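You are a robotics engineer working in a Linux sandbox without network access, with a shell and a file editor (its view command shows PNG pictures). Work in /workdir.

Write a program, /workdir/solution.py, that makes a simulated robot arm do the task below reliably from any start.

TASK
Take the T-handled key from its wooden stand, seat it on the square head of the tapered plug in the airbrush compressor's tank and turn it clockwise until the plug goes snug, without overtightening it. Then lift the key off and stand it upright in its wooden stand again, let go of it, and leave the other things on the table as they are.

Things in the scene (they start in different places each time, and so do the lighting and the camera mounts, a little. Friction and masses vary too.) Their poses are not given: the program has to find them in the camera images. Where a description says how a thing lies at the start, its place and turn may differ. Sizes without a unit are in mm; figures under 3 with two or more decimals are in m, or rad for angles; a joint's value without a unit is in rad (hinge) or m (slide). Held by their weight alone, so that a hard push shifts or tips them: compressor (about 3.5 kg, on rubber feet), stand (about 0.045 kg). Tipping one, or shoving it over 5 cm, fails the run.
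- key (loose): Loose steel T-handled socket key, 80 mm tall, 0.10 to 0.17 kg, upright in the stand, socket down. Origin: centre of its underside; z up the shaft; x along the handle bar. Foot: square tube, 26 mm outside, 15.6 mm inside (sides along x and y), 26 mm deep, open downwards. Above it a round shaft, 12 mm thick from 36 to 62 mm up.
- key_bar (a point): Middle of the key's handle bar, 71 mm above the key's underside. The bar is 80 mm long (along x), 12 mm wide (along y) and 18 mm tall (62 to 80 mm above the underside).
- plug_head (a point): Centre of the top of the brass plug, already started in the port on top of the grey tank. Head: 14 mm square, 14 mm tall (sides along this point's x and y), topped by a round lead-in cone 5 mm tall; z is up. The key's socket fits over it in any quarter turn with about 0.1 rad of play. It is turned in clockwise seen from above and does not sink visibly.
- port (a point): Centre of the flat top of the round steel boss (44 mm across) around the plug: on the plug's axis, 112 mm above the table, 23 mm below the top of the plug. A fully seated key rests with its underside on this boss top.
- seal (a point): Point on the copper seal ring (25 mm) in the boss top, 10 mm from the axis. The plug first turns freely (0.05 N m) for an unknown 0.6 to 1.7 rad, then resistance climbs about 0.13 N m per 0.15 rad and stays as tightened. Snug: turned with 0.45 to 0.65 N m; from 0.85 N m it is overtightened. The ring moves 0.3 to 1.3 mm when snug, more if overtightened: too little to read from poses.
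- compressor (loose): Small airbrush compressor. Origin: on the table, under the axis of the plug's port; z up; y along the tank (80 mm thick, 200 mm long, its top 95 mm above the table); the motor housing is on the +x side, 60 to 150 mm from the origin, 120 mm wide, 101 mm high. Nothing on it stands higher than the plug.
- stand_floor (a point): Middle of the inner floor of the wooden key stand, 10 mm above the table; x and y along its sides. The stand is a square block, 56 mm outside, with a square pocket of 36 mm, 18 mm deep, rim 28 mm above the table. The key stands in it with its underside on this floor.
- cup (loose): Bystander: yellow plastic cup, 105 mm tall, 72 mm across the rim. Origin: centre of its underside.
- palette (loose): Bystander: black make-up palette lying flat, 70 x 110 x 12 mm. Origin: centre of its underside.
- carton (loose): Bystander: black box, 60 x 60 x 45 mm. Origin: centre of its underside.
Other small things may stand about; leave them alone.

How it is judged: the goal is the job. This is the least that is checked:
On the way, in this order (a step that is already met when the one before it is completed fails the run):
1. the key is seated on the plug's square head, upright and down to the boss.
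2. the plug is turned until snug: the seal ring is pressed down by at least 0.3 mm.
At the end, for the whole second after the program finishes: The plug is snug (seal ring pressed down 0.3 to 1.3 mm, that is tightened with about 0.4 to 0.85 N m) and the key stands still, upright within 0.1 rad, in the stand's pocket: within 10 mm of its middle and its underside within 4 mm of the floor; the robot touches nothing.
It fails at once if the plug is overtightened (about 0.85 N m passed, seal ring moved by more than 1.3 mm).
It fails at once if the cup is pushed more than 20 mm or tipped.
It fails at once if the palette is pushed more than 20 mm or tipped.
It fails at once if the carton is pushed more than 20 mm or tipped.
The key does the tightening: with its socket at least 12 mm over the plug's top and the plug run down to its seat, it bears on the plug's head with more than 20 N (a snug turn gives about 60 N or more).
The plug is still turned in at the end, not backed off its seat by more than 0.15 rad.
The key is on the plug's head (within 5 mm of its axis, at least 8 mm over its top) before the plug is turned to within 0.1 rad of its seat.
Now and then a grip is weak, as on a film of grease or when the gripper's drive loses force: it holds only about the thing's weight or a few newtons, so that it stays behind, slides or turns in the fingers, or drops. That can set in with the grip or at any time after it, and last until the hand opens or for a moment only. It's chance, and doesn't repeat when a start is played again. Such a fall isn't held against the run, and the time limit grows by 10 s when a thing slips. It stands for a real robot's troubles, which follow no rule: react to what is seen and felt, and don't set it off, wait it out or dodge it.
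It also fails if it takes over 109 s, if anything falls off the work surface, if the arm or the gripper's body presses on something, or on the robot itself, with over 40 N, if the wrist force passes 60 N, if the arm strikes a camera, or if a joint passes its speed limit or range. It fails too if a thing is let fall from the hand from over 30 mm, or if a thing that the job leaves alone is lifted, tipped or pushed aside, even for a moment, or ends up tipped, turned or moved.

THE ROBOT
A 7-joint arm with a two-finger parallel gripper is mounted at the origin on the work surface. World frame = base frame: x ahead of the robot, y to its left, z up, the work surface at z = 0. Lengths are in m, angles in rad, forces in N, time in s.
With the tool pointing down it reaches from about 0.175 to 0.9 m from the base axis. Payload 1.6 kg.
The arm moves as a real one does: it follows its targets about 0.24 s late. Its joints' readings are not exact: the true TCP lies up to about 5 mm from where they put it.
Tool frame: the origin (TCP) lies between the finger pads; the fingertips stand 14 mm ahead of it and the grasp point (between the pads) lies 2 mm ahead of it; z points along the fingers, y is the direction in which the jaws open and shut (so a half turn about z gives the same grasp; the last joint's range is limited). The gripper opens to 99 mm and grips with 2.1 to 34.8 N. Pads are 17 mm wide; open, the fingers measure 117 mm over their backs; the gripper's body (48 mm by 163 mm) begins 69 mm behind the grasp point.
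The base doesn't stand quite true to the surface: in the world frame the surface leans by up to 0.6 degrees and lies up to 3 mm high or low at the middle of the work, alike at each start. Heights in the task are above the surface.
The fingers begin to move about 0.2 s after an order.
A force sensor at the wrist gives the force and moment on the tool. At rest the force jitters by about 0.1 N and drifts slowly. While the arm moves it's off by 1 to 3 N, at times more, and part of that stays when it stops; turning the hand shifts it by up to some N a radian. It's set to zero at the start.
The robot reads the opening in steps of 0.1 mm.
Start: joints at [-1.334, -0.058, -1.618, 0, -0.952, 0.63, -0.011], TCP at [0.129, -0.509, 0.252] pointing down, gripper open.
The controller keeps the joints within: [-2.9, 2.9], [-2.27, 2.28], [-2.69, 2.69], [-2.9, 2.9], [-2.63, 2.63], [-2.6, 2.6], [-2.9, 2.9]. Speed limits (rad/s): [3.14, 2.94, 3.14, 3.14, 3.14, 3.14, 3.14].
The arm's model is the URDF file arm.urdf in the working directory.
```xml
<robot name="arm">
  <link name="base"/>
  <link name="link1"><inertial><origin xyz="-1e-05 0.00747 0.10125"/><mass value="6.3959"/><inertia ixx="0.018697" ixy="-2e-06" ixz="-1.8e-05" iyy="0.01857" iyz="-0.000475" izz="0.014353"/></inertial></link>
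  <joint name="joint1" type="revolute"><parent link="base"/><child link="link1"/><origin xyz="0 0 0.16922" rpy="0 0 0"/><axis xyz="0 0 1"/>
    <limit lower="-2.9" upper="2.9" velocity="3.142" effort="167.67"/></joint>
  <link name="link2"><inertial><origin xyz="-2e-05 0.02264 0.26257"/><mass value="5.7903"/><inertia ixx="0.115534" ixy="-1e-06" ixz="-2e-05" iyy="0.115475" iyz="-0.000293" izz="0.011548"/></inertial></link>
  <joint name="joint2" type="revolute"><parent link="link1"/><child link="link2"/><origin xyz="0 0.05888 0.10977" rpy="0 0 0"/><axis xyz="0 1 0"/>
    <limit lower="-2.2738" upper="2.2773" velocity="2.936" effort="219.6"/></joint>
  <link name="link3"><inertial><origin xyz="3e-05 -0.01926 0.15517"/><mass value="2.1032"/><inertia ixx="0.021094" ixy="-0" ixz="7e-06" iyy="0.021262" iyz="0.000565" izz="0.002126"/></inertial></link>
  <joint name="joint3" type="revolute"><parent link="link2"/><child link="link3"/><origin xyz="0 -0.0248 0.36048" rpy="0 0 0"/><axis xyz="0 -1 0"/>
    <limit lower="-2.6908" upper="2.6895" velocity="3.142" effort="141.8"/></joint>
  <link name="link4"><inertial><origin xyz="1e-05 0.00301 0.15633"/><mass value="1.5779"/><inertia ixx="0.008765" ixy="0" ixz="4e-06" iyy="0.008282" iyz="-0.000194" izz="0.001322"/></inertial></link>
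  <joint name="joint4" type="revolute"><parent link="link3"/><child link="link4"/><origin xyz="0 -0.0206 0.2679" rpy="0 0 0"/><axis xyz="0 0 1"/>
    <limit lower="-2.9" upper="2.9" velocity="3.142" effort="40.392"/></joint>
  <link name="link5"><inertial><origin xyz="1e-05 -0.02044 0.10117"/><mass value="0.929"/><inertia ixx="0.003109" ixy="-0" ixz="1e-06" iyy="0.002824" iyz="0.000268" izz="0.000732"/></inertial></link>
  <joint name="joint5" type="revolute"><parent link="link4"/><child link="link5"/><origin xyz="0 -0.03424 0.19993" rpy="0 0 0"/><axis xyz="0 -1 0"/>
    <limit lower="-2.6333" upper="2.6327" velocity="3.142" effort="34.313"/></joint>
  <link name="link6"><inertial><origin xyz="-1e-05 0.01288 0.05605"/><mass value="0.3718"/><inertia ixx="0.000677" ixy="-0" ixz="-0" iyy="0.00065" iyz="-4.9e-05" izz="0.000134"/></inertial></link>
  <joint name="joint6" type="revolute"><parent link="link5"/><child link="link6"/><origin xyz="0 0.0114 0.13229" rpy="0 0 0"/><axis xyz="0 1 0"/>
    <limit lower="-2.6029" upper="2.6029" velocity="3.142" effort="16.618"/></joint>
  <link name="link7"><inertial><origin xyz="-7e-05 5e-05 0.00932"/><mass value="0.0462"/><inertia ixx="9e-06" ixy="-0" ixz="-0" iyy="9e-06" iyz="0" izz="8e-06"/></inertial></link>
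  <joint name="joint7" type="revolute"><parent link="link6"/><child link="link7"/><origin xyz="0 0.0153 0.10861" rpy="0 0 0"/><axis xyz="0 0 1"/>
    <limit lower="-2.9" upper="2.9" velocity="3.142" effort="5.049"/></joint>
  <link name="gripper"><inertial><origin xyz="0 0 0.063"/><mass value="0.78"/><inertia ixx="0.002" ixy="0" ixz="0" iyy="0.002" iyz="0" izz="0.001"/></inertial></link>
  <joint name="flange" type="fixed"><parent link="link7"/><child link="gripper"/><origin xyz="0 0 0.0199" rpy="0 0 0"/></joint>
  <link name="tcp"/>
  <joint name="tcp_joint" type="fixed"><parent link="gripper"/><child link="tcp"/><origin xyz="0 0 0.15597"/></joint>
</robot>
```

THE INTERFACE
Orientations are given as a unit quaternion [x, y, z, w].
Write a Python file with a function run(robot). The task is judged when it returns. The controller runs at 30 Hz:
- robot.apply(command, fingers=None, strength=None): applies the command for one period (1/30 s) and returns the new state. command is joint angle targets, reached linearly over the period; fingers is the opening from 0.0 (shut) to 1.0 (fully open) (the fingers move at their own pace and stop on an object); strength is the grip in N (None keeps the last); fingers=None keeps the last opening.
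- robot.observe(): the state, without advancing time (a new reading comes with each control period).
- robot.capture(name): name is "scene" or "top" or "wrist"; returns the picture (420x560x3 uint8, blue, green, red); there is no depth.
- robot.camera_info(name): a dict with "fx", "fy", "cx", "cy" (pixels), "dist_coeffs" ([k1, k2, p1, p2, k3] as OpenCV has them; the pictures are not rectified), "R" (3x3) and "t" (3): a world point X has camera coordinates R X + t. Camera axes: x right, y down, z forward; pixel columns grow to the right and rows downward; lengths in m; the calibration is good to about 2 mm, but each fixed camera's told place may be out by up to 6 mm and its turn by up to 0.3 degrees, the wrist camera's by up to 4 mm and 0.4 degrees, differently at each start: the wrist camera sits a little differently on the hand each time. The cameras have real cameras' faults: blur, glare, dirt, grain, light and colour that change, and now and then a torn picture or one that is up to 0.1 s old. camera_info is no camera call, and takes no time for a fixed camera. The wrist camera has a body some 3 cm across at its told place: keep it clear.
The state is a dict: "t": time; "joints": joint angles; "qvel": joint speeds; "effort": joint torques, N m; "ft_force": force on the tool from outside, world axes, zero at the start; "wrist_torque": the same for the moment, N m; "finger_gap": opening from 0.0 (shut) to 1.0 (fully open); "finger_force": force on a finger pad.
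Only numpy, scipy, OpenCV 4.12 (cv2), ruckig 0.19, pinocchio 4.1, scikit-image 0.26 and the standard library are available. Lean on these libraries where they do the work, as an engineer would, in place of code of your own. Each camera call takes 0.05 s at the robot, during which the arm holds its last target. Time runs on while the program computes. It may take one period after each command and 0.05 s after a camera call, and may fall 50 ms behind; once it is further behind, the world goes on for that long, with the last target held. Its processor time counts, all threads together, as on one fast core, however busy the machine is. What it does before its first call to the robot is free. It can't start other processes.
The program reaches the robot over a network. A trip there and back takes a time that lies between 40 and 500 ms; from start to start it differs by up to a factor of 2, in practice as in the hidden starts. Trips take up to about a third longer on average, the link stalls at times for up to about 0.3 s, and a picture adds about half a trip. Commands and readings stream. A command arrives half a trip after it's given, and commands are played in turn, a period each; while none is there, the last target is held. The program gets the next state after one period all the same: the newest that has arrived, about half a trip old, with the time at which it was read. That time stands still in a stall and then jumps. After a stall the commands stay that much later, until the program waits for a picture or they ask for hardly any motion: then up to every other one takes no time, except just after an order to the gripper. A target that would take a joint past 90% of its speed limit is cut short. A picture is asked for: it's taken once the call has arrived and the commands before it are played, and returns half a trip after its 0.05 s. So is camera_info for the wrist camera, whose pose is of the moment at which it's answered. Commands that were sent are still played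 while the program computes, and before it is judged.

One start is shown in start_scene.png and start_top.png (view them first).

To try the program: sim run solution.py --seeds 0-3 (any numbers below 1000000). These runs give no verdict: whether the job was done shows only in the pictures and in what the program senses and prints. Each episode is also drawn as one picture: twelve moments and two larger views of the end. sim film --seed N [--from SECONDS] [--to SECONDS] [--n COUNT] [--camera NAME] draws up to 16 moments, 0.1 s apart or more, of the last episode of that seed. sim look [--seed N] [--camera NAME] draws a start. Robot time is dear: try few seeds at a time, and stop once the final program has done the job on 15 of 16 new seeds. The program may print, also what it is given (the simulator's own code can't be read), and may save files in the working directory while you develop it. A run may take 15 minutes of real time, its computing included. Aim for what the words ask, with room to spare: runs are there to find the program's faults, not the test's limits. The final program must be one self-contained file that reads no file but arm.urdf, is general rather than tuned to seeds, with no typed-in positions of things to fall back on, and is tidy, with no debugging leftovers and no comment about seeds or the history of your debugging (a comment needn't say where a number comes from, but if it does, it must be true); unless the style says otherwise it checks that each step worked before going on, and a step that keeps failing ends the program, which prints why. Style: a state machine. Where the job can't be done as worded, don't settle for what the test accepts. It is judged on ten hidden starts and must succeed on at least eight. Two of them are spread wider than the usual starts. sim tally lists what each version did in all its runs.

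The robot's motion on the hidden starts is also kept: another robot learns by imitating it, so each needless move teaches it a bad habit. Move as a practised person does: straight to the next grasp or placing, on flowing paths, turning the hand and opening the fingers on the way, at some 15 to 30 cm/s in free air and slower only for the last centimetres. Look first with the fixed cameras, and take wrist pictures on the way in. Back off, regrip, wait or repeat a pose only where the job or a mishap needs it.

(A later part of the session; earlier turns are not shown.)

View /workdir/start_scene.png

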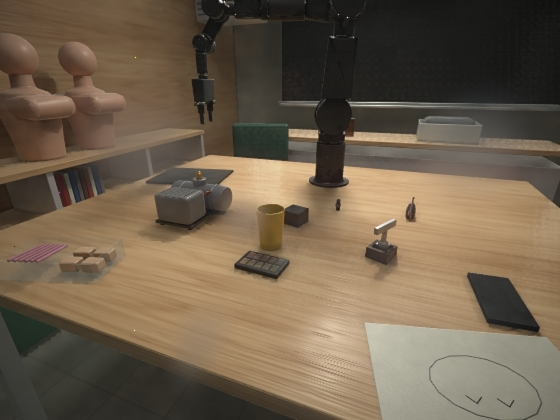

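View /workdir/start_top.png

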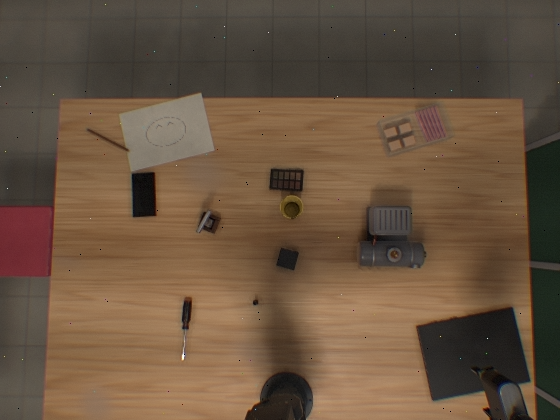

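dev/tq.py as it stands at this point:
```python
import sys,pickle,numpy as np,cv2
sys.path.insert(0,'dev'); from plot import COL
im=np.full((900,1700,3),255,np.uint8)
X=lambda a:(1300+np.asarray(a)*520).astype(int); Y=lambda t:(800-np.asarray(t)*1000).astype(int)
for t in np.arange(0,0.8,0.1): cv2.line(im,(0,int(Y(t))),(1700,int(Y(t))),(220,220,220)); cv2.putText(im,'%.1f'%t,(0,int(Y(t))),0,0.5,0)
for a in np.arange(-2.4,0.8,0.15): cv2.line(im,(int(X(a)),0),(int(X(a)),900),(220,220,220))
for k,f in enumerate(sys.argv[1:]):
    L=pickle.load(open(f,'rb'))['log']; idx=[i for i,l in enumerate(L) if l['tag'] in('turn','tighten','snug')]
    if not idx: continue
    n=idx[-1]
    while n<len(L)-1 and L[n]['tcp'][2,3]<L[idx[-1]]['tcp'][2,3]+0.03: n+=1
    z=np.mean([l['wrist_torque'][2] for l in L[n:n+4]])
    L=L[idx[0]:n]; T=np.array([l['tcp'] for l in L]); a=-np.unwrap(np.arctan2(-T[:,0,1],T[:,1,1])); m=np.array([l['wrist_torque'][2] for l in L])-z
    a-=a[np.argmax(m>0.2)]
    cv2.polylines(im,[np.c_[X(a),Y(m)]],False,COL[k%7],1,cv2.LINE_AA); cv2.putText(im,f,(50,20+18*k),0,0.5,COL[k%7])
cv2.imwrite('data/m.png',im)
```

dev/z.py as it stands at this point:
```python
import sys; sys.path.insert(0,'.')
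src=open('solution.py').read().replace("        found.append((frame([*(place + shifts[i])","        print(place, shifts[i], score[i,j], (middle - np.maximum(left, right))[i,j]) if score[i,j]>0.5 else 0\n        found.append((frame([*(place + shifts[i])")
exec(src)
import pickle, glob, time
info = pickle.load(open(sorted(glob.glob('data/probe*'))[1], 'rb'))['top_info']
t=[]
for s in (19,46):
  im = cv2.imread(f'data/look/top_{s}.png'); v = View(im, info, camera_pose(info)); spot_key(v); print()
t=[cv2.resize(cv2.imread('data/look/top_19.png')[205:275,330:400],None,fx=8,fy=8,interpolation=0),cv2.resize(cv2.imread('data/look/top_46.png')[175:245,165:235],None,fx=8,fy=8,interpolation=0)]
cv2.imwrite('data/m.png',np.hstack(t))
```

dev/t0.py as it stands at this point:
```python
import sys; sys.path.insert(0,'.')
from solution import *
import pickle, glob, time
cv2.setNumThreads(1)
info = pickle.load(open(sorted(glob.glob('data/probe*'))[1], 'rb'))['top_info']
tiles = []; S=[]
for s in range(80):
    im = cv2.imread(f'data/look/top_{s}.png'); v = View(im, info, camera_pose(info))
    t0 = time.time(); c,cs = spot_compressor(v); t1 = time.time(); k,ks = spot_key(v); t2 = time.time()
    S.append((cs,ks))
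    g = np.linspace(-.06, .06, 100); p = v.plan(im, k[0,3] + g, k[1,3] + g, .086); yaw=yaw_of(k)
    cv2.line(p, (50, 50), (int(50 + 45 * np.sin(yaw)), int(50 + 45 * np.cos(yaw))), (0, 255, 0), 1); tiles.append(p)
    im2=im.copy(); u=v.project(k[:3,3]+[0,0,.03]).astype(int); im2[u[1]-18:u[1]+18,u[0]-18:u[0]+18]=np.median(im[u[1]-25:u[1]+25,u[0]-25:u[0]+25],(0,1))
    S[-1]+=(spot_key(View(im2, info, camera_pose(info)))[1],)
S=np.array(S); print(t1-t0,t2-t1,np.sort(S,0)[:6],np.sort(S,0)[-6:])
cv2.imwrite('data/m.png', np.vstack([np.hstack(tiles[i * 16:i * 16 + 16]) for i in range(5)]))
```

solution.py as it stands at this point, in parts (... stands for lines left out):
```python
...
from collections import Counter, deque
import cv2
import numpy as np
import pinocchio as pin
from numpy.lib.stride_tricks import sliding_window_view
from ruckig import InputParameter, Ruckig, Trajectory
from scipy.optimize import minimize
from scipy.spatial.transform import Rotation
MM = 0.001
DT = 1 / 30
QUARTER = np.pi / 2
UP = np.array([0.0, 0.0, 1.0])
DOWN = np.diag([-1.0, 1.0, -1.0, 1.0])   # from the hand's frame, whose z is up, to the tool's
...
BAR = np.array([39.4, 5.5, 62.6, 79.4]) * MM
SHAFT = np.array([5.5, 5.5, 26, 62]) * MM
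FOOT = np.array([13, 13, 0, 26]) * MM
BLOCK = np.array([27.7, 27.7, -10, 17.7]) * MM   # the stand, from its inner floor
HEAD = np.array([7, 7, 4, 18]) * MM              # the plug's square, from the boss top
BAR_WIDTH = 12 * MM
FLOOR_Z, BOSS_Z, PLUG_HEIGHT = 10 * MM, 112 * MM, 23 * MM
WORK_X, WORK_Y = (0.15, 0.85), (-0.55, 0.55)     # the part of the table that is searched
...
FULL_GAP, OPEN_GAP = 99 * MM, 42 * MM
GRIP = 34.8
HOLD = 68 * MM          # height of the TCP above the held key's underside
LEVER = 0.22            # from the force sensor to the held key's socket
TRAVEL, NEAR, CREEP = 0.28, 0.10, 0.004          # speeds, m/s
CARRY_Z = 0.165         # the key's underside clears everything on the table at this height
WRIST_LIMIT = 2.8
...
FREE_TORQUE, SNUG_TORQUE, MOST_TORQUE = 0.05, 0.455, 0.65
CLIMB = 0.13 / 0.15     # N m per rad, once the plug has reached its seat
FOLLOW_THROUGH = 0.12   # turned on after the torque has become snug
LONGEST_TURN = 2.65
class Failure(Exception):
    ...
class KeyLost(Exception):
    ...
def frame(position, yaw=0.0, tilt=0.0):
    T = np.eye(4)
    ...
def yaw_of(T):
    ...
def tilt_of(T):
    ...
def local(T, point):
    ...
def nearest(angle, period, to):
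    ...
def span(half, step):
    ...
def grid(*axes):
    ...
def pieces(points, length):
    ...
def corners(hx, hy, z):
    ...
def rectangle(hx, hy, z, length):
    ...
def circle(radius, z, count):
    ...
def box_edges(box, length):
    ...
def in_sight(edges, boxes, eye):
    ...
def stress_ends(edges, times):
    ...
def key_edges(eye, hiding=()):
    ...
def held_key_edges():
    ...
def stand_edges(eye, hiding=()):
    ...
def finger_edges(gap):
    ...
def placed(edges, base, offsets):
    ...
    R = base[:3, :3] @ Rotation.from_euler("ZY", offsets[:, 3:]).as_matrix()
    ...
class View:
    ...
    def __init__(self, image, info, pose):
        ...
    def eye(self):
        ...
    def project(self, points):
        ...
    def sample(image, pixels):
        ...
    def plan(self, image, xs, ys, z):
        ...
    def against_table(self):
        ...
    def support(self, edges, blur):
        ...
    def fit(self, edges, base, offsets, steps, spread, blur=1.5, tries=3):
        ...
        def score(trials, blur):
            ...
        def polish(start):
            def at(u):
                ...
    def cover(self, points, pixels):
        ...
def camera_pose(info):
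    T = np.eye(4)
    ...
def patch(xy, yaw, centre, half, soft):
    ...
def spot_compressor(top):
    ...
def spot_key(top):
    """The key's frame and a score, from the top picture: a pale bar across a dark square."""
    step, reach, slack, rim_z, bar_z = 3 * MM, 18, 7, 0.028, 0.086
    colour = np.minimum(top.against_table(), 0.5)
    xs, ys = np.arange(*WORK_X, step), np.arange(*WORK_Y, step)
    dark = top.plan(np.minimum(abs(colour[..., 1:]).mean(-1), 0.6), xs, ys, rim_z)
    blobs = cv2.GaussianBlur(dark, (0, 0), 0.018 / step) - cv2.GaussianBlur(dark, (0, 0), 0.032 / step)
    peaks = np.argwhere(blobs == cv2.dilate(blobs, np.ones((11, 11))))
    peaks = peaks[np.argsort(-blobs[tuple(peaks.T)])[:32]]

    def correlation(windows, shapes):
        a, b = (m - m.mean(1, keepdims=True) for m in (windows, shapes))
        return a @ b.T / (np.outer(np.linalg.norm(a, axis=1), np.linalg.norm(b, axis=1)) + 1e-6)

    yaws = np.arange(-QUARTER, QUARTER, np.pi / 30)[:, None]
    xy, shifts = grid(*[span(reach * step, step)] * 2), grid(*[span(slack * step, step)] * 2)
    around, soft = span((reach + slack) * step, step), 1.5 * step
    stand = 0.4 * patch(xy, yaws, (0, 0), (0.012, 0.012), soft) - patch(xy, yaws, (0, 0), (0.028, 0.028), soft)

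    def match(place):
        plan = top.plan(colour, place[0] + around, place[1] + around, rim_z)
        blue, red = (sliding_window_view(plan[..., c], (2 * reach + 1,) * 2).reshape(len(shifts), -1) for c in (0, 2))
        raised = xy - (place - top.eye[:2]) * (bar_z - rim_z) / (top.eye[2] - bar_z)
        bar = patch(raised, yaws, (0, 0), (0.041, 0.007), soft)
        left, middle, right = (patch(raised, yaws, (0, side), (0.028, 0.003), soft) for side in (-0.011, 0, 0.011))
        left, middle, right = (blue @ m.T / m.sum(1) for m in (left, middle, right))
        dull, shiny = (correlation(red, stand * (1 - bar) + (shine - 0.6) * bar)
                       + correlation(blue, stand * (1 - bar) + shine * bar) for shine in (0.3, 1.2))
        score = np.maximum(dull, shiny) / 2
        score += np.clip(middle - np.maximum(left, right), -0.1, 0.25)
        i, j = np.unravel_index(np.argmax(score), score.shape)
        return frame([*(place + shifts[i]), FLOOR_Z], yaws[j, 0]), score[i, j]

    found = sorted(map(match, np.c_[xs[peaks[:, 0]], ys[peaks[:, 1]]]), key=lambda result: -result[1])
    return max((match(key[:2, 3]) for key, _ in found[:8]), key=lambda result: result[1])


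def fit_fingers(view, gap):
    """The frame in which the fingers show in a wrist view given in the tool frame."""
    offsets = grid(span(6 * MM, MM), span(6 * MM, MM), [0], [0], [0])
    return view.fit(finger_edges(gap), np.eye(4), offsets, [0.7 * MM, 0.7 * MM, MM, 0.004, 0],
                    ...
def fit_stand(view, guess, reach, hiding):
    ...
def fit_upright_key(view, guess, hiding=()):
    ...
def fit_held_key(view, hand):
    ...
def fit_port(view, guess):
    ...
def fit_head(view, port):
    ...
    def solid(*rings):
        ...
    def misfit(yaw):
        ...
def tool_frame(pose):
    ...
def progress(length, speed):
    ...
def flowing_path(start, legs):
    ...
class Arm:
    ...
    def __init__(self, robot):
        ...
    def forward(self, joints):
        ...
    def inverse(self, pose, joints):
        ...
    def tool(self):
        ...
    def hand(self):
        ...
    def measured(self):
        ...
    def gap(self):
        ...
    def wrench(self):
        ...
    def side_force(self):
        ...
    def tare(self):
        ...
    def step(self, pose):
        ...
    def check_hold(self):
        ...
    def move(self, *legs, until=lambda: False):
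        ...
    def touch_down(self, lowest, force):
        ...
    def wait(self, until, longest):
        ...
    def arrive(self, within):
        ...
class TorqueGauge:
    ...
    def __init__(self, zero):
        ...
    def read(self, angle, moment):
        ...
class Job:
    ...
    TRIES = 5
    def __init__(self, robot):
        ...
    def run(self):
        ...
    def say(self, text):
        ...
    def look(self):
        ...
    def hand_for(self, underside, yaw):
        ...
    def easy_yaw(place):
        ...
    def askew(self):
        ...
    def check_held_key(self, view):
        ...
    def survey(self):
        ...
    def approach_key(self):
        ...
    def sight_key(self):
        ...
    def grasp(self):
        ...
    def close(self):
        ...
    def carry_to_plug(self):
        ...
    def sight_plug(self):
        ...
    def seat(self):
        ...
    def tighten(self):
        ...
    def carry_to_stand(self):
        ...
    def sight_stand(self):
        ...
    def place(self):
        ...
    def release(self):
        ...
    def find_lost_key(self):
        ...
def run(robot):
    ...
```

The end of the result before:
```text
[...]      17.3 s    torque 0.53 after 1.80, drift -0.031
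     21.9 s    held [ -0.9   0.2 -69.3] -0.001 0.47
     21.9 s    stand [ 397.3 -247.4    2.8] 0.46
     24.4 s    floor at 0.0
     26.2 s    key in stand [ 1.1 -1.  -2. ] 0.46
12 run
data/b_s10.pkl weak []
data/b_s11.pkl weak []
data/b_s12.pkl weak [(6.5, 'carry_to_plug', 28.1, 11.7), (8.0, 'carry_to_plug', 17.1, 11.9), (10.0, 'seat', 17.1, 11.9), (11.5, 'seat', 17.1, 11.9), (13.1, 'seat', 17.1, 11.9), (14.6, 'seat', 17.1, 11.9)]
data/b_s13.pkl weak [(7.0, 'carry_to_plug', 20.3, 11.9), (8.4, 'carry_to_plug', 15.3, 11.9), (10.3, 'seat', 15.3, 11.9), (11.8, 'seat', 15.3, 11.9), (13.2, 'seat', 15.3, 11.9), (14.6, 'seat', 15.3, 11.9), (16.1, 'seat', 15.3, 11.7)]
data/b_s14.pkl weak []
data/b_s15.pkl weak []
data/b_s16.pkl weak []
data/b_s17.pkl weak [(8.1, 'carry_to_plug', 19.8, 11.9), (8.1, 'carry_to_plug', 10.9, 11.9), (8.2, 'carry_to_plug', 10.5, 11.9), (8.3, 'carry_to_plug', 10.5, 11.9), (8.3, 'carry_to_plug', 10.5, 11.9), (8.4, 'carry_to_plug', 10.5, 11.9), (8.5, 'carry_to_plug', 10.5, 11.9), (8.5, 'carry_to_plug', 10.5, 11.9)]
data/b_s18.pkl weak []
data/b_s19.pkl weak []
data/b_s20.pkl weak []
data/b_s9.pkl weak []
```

```bash
cd /workdir; for s in 12 17 18; do python3 dev/plot.py data/b_s$s.pkl 5 30; cp data/m.png data/s$s.png; done; python3 dev/t3.py data/b_s12.pkl data/b_s13.pkl data/b_s14.pkl data/b_s17.pkl data/b_s18.pkl; sim tally | tail -5
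```

View /workdir/data/s12.png

View /workdir/data/s18.png

View /workdir/data/m.png

```text
data/b_s12.pkl sight_plug [-1.9  0.6 -3.5] tilt 0.008 foot [ -2.4   0.6 -71.5] 0.43 0.10
data/b_s13.pkl sight_plug [-1.1  0.4 -3.1] tilt 0.005 foot [ -1.4   0.4 -71.1] 0.46 0.08
data/b_s14.pkl sight_plug [-2.   0.6 -3.4] tilt 0.004 foot [ -2.3   0.6 -71.4] 0.43 0.08
data/b_s14.pkl sight_stand [-1.2  0.3 -1.8] tilt -0.004 foot [ -0.9   0.3 -69.8] 0.49 0.08
data/b_s17.pkl sight_plug [-1.5 -0.3 -7.2] tilt -0.009 foot [ -0.9  -0.3 -75.2] 0.51 0.08
data/b_s17.pkl sight_stand [-1.1 -0.4 -6.5] tilt -0.019 foot [  0.2  -0.4 -74.5] 0.47 0.09
data/b_s18.pkl sight_plug [-2.1  0.4 -7.2] tilt -0.000 foot [ -2.1   0.4 -75.2] 0.36 0.09
data/b_s18.pkl sight_stand [-2.3 -0.1 -7.6] tilt 0.014 foot [ -3.3  -0.1 -75.6] 0.37 0.08
version 2, dev/d1.py: 3 runs, on seeds 0-2; peak wrist force 2 N, highest fall 0 mm, largest shift of a thing to be left alone 0 mm
version 3, dev/d2.py: 2 runs, on seeds 3-4; peak wrist force 11 N, highest fall 0 mm, largest shift of a thing to be left alone 0 mm
version 4, dev/logged.py: 4 runs, on seeds 5-8; peak wrist force 28 N, highest fall 0 mm, largest shift of a thing to be left alone 0 mm
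version 5, dev/logged.py: 12 runs, on seeds 9-20; peak wrist force 15 N, highest fall 0 mm, largest shift of a thing to be left alone 0 mm
The program as it stands hasn't run.
```

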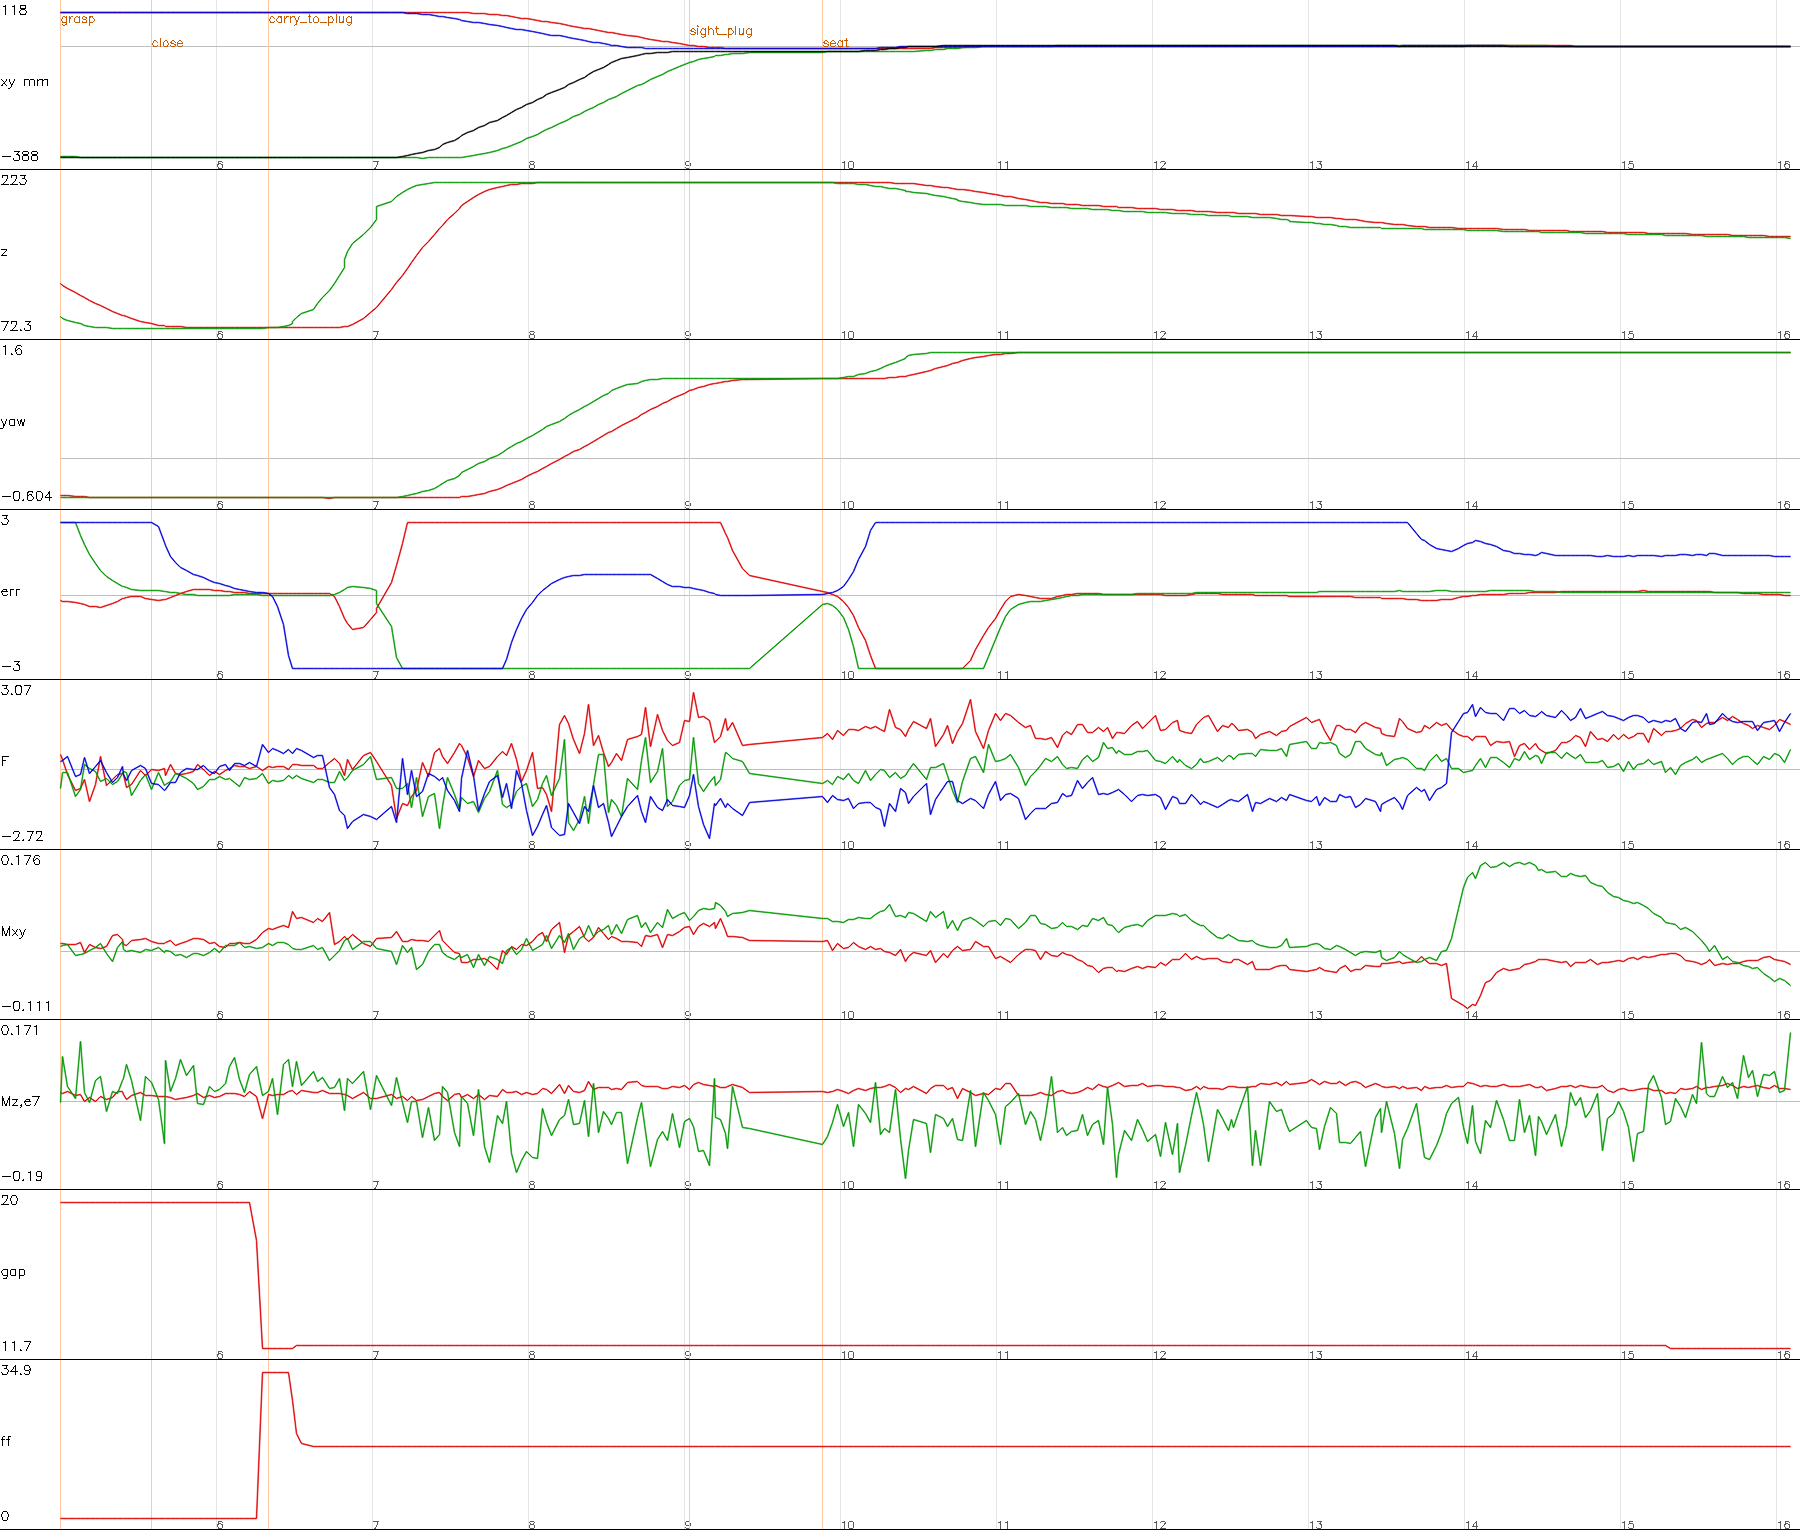

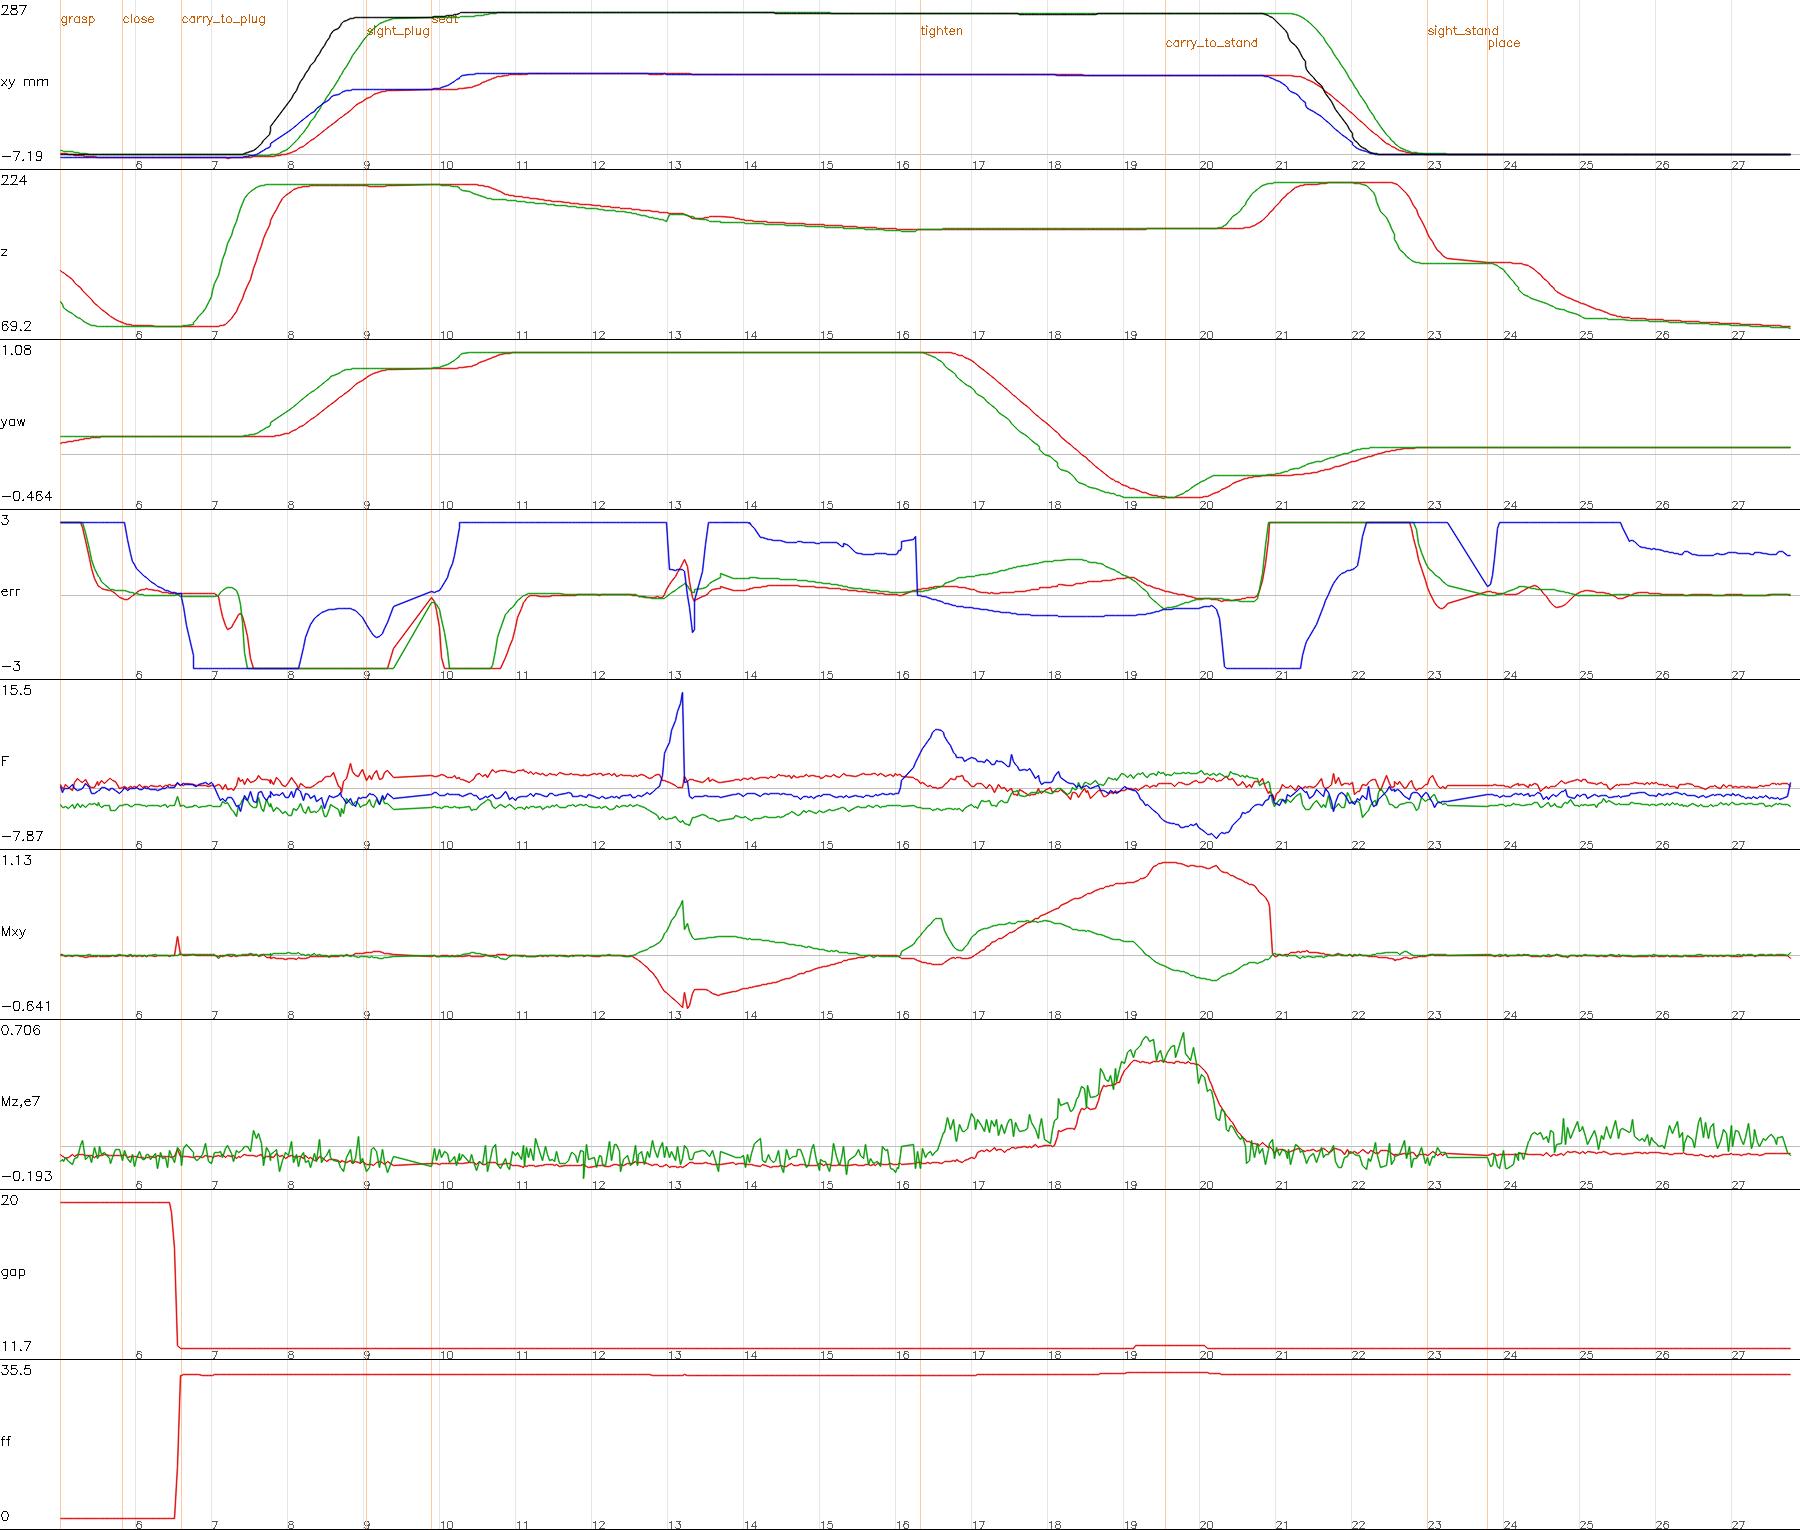

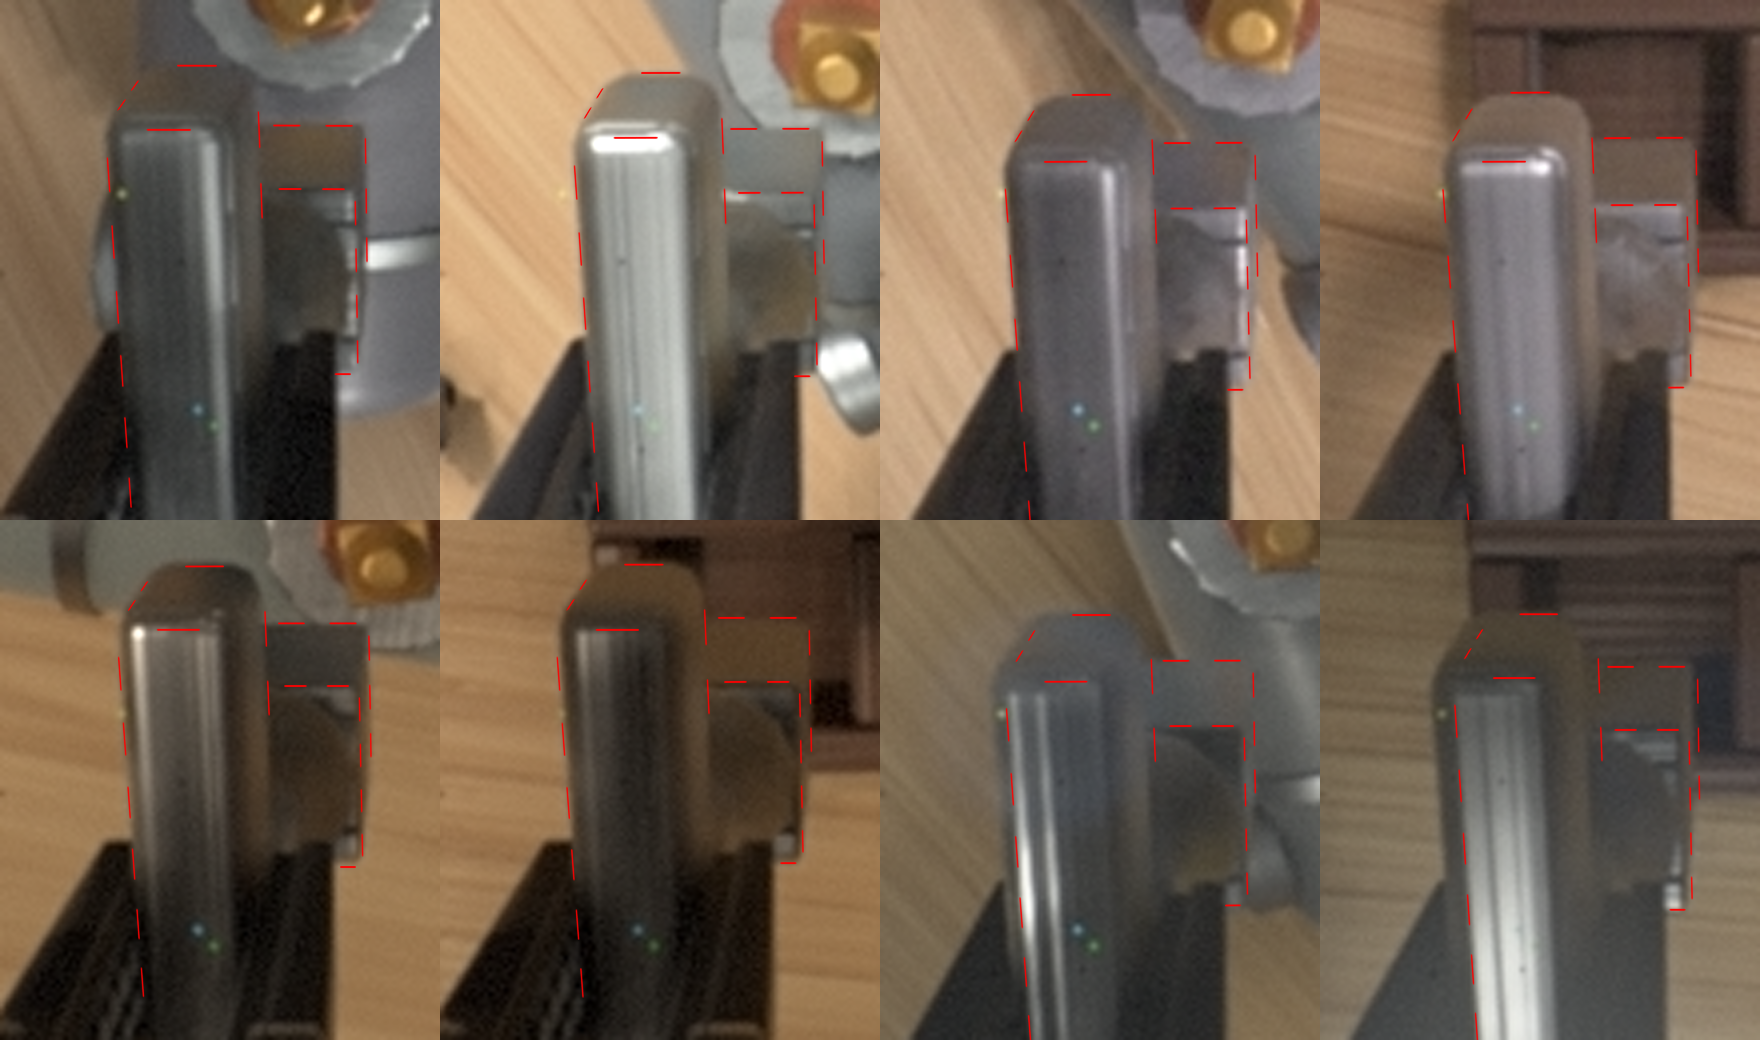

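```bash
cd /workdir; python3 dev/tq.py data/b_s*; cp data/m.png data/m0.png; cat > dev/z.py <<'E'
import sys; sys.path.insert(0,'.')
src=open('solution.py').read().replace("        return frame([*(place + shifts[i])","        print(place, shifts[i], yaws[j], score[i,j], (middle - np.maximum(left, right))[i,j]) if score[i,j]>0.6 else 0\n        return frame([*(place + shifts[i])")
exec(src)
import pickle, glob, time
t=[]
for f in ('b_s19','b_s17'):
 D=pickle.load(open(f'data/{f}.pkl','rb')); info=D['top_info']
 for p in D['pics']:
  if p['cam']!='top': continue
  v = View(p['im'], info, camera_pose(info)); spot_key(v); print()
  u=v.project(D['pics'][-1]['vars']['stand'][:3,3]).astype(int); t.append(cv2.resize(p['im'][u[1]-35:u[1]+35,u[0]-35:u[0]+35],None,fx=8,fy=8,interpolation=0))
cv2.imwrite('data/m.png',np.hstack(t))
E
python3 dev/z.py
```

View /workdir/data/m0.png

View /workdir/data/m.png

```text
[0.414 0.029] [-0.003 -0.003] [0.31415927] 0.704304 -0.012229443
[ 0.51  -0.244] [-0.006  0.006] [1.46607657] 0.7060576 0.14464968
[0.279 0.329] [-0.003  0.012] [-1.11022302e-15] 0.6376882 -0.027201543
[ 0.504 -0.238] [0. 0.] [1.46607657] 0.7153037 0.1528824
[0.411 0.026] [0. 0.] [0.31415927] 0.7040591 -0.012421727
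[0.276 0.341] [0. 0.] [-1.11022302e-15] 0.64493376 -0.023399156

[0.414 0.029] [-0.003 -0.003] [-1.36135682] 0.7010104 -0.012571871
[ 0.51  -0.244] [-0.006 -0.003] [-1.57079633] 0.7013353 0.1031709
[0.279 0.329] [-0.003  0.012] [-1.11022302e-15] 0.6378547 -0.028621934
[ 0.504 -0.247] [ 0.006 -0.021] [-1.11022302e-15] 0.85115933 0.63073134
[0.411 0.026] [0. 0.] [-1.36135682] 0.70154727 -0.01192081
[0.276 0.341] [0. 0.] [-1.11022302e-15] 0.64524144 -0.024684688

[0.438 0.311] [0.    0.021] [-1.11022302e-15] 0.8906184 0.7076693
[0.384 0.029] [-0.003  0.006] [-0.31415927] 0.62051916 -0.005518496
[0.609 0.032] [ 0.003 -0.003] [0.41887902] 0.6329305 0.07199764
[0.279 0.323] [0.    0.012] [-1.11022302e-15] 0.63598025 -0.031421915
[ 0.708 -0.043] [0.006 0.   ] [-1.11022302e-15] 0.63998926 0.27367783
[0.438 0.332] [ 0.    -0.003] [-1.11022302e-15] 0.90901244 0.75376266
[ 0.714 -0.043] [0. 0.] [-1.11022302e-15] 0.6399928 0.27207294
[0.279 0.335] [0. 0.] [-1.11022302e-15] 0.6388861 -0.035263166
[0.612 0.029] [0. 0.] [0.41887902] 0.6323424 0.071419
[0.381 0.035] [0. 0.] [-0.31415927] 0.6202449 -0.0057343245
[0.714 0.011] [0. 0.] [-0.10471976] 0.60144687 0.16019556
```

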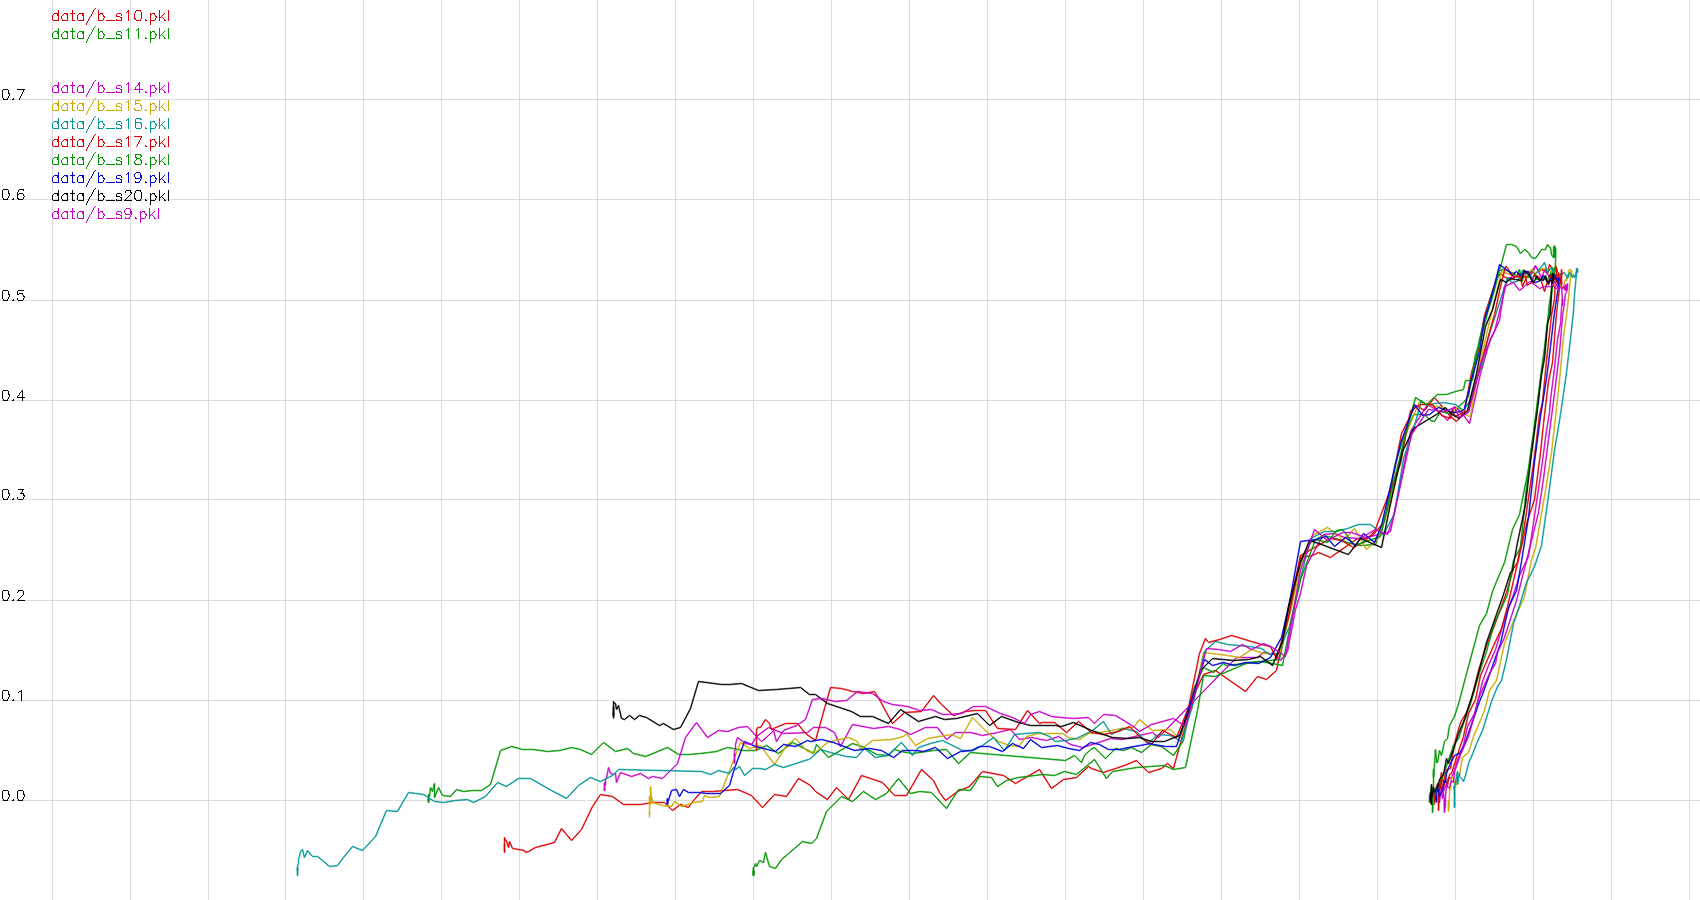

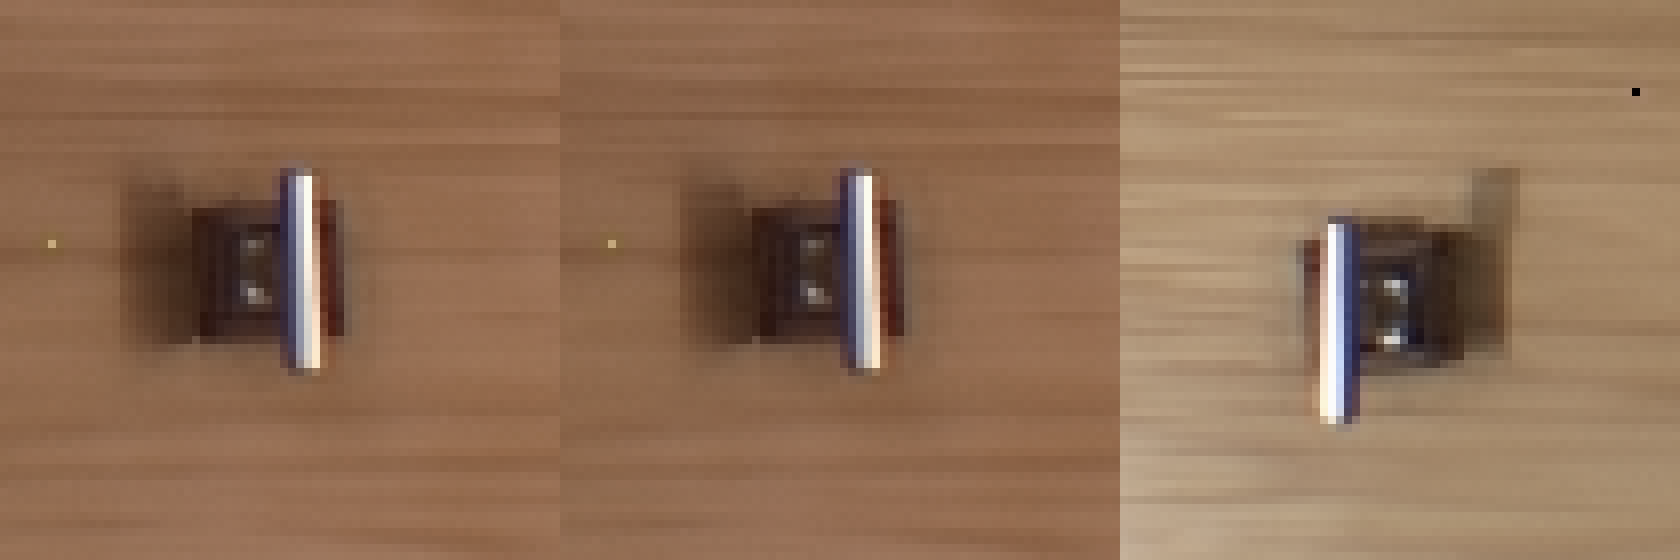

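```bash
cd /workdir; cat > dev/bias.py <<'E'
import sys; sys.path.insert(0,'.')
from solution import *
import pickle
np.set_printoptions(precision=1,suppress=True)
R=[]
for f in sys.argv[1:]:
    D=pickle.load(open(f,'rb')); L=D['log']; idx=[i for i,l in enumerate(L) if l['tag']=='tighten']
    if not idx or any('moved' in s for _,s in D['said']): continue
    s=[l for l in L if l['tag']=='seat']; z=np.array([l['tcp'][2,3] for l in s]); k=np.argmax(z<z[-1]+0.028); m0=np.mean([l['wrist_torque'] for l in s[k-3:k+3]],0)
    port=D['pics'][-1]['vars']['port']; A=[];b=[]
    for l in [L[i] for i in idx[20:]]:
        m=l['wrist_torque']-m0; F=np.array([-m[1],m[0]])/0.22; T=l['tcp']@DOWN; yaw=yaw_of(T); Rz=frame([0,0,0],yaw)[:2,:2]
        p=(T@[0,0,-0.058,1])[:2]+F/2500
        A.append(np.c_[np.eye(2),-Rz]); b.append((p-port[:2])*1000)
    x=np.linalg.lstsq(np.vstack(A),np.concatenate(b),rcond=None)[0]; T=L[idx[0]]['tcp']@DOWN; R0=T[:2,:2]
    R.append(np.r_[R0.T@x[:2],x[2:],R0.T@x[:2]-x[2:]]); print(f,'port err (hand frame)',R[-1][:2],'key off',x[2:],'aim',R[-1][4:],[s for _,s in D['said'] if 'held' in s][:1])
print(np.mean(R,0),np.std(R,0))
E
python3 dev/bias.py data/a_s* data/b_s*
python3 - <<'E'
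s=open('/workdir/solution.py').read()
s=s.replace("3 * MM, 18, 7, 0.028, 0.086","4 * MM, 13, 10, 0.028, 0.086").replace("np.ones((11, 11))","np.ones((9, 9))").replace("span((reach + slack) * step, step), 1.5 * step","span((reach + slack) * step, step), 1.2 * step")
s=s.replace("""    found = sorted(map(match, np.c_[xs[peaks[:, 0]], ys[peaks[:, 1]]]), key=lambda result: -result[1])
    return max((match(key[:2, 3]) for key, _ in found[:8]), key=lambda result: result[1])
""","""    return max(map(match, np.c_[xs[peaks[:, 0]], ys[peaks[:, 1]]]), key=lambda result: result[1])
""")
open('/workdir/solution.py','w').write(s)
E
python3 dev/t0.py; python3 dev/z.py
```

```text
data/a_s5.pkl port err (hand frame) [ 0.8 -0.4] key off [0.5 0.3] aim [ 0.3 -0.7] []
data/a_s6.pkl port err (hand frame) [0.8 1. ] key off [ 1.4 -0.2] aim [-0.6  1.1] []
data/a_s7.pkl port err (hand frame) [0.4 0.3] key off [ 0.7 -0.1] aim [-0.3  0.4] []
data/a_s8.pkl port err (hand frame) [1.8 0.6] key off [1.6 0.1] aim [0.2 0.4] []
data/b_s10.pkl port err (hand frame) [1.2 0.7] key off [ 1.5 -0.1] aim [-0.2  0.8] ['  held [ -0.6   0.5 -67.3] 0.000 0.57']
data/b_s11.pkl port err (hand frame) [0.9 1.7] key off [1.  0.1] aim [-0.1  1.6] ['  held [ -1.3   0.2 -70. ] 0.008 0.60']
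data/b_s14.pkl port err (hand frame) [ 0.5 -0.1] key off [0.6 0.2] aim [-0.1 -0.2] ['  held [ -2.3   0.6 -71.4] 0.004 0.43']
data/b_s15.pkl port err (hand frame) [1.2 1.1] key off [ 1.5 -0.1] aim [-0.3  1.1] ['  held [ -0.7   0.1 -68.1] 0.011 0.49']
data/b_s16.pkl port err (hand frame) [0.9 0.4] key off [1.1 0.1] aim [-0.2  0.3] ['  held [ -1.    0.4 -69.8] 0.002 0.50']
data/b_s19.pkl port err (hand frame) [0.2 0.4] key off [-0.1  0.2] aim [0.3 0.1] ['  held [ -1.9   0.5 -69.9] -0.005 0.45']
data/b_s20.pkl port err (hand frame) [1.4 0.5] key off [1.1 0. ] aim [0.3 0.5] ['  held [ -0.9   0.1 -68.8] -0.002 0.49']
data/b_s9.pkl port err (hand frame) [0.5 0.5] key off [0.8 0.4] aim [-0.3  0.1] ['  held [ -0.5  -0.1 -66.9] -0.004 0.49']
[ 0.9  0.6  1.   0.1 -0.1  0.5] [0.4 0.5 0.5 0.2 0.3 0.6]
0.042360782623291016 0.16963553428649902 [[0.7573539  0.87994027 0.61346197]
 [0.75735438 0.88825655 0.64207762]
 [0.76750779 0.90785217 0.64234495]
 [0.76960766 0.9085331  0.64775407]
 [0.77396816 0.91078758 0.6535877 ]
 [0.79014766 0.92108446 0.66488206]] [[0.9214921  1.1103785  0.75667554]
 [0.92532611 1.11230159 0.77175105]
 [0.92673057 1.1204592  0.77596599]
 [0.92847174 1.12432683 0.78271115]
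 [0.93260795 1.1252476  0.785164  ]
 [0.93359721 1.12821829 0.78687268]]
[0.414 0.03 ] [ 0.    -0.004] [0.31415927] 0.69921255 -0.012099564
[ 0.51  -0.246] [ 0.    -0.024] [-1.11022302e-15] 0.940505 0.91001105
[0.278 0.33 ] [-0.004  0.012] [-1.11022302e-15] 0.6387903 -0.020610176
[ 0.598 -0.022] [0.004 0.032] [-0.10471976] 0.69897544 0.51686954
[0.602 0.05 ] [-0.004 -0.04 ] [-1.11022302e-15] 0.70969117 0.55812347

[0.414 0.03 ] [-0.004 -0.004] [-1.36135682] 0.69610834 -0.0068386793
[ 0.51  -0.246] [ 0.    -0.024] [-1.11022302e-15] 0.94099617 0.9110404
[0.278 0.33 ] [-0.004  0.012] [-1.11022302e-15] 0.6400179 -0.020073721
[ 0.602 -0.022] [0.    0.032] [-0.10471976] 0.69772315 0.5195414
[0.602 0.05 ] [-0.004 -0.04 ] [-1.11022302e-15] 0.7083659 0.56007326

[0.438 0.31 ] [0.   0.02] [-1.11022302e-15] 0.9060708 0.7735884
[0.386 0.03 ] [-0.004  0.008] [-0.20943951] 0.613619 -0.002542019
[0.61 0.03] [ 0.016 -0.028] [0.41887902] 0.6626376 0.32508054
[0.722 0.018] [-0.008 -0.008] [-0.10471976] 0.62646145 0.19155091
[0.278 0.322] [0.    0.012] [-1.11022302e-15] 0.6485944 -0.030977264
[ 0.634 -0.038] [-0.016  0.04 ] [0.31415927] 0.6793211 0.31845787
[ 0.706 -0.042] [0.004 0.   ] [-1.11022302e-15] 0.6075939 0.21208133
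```

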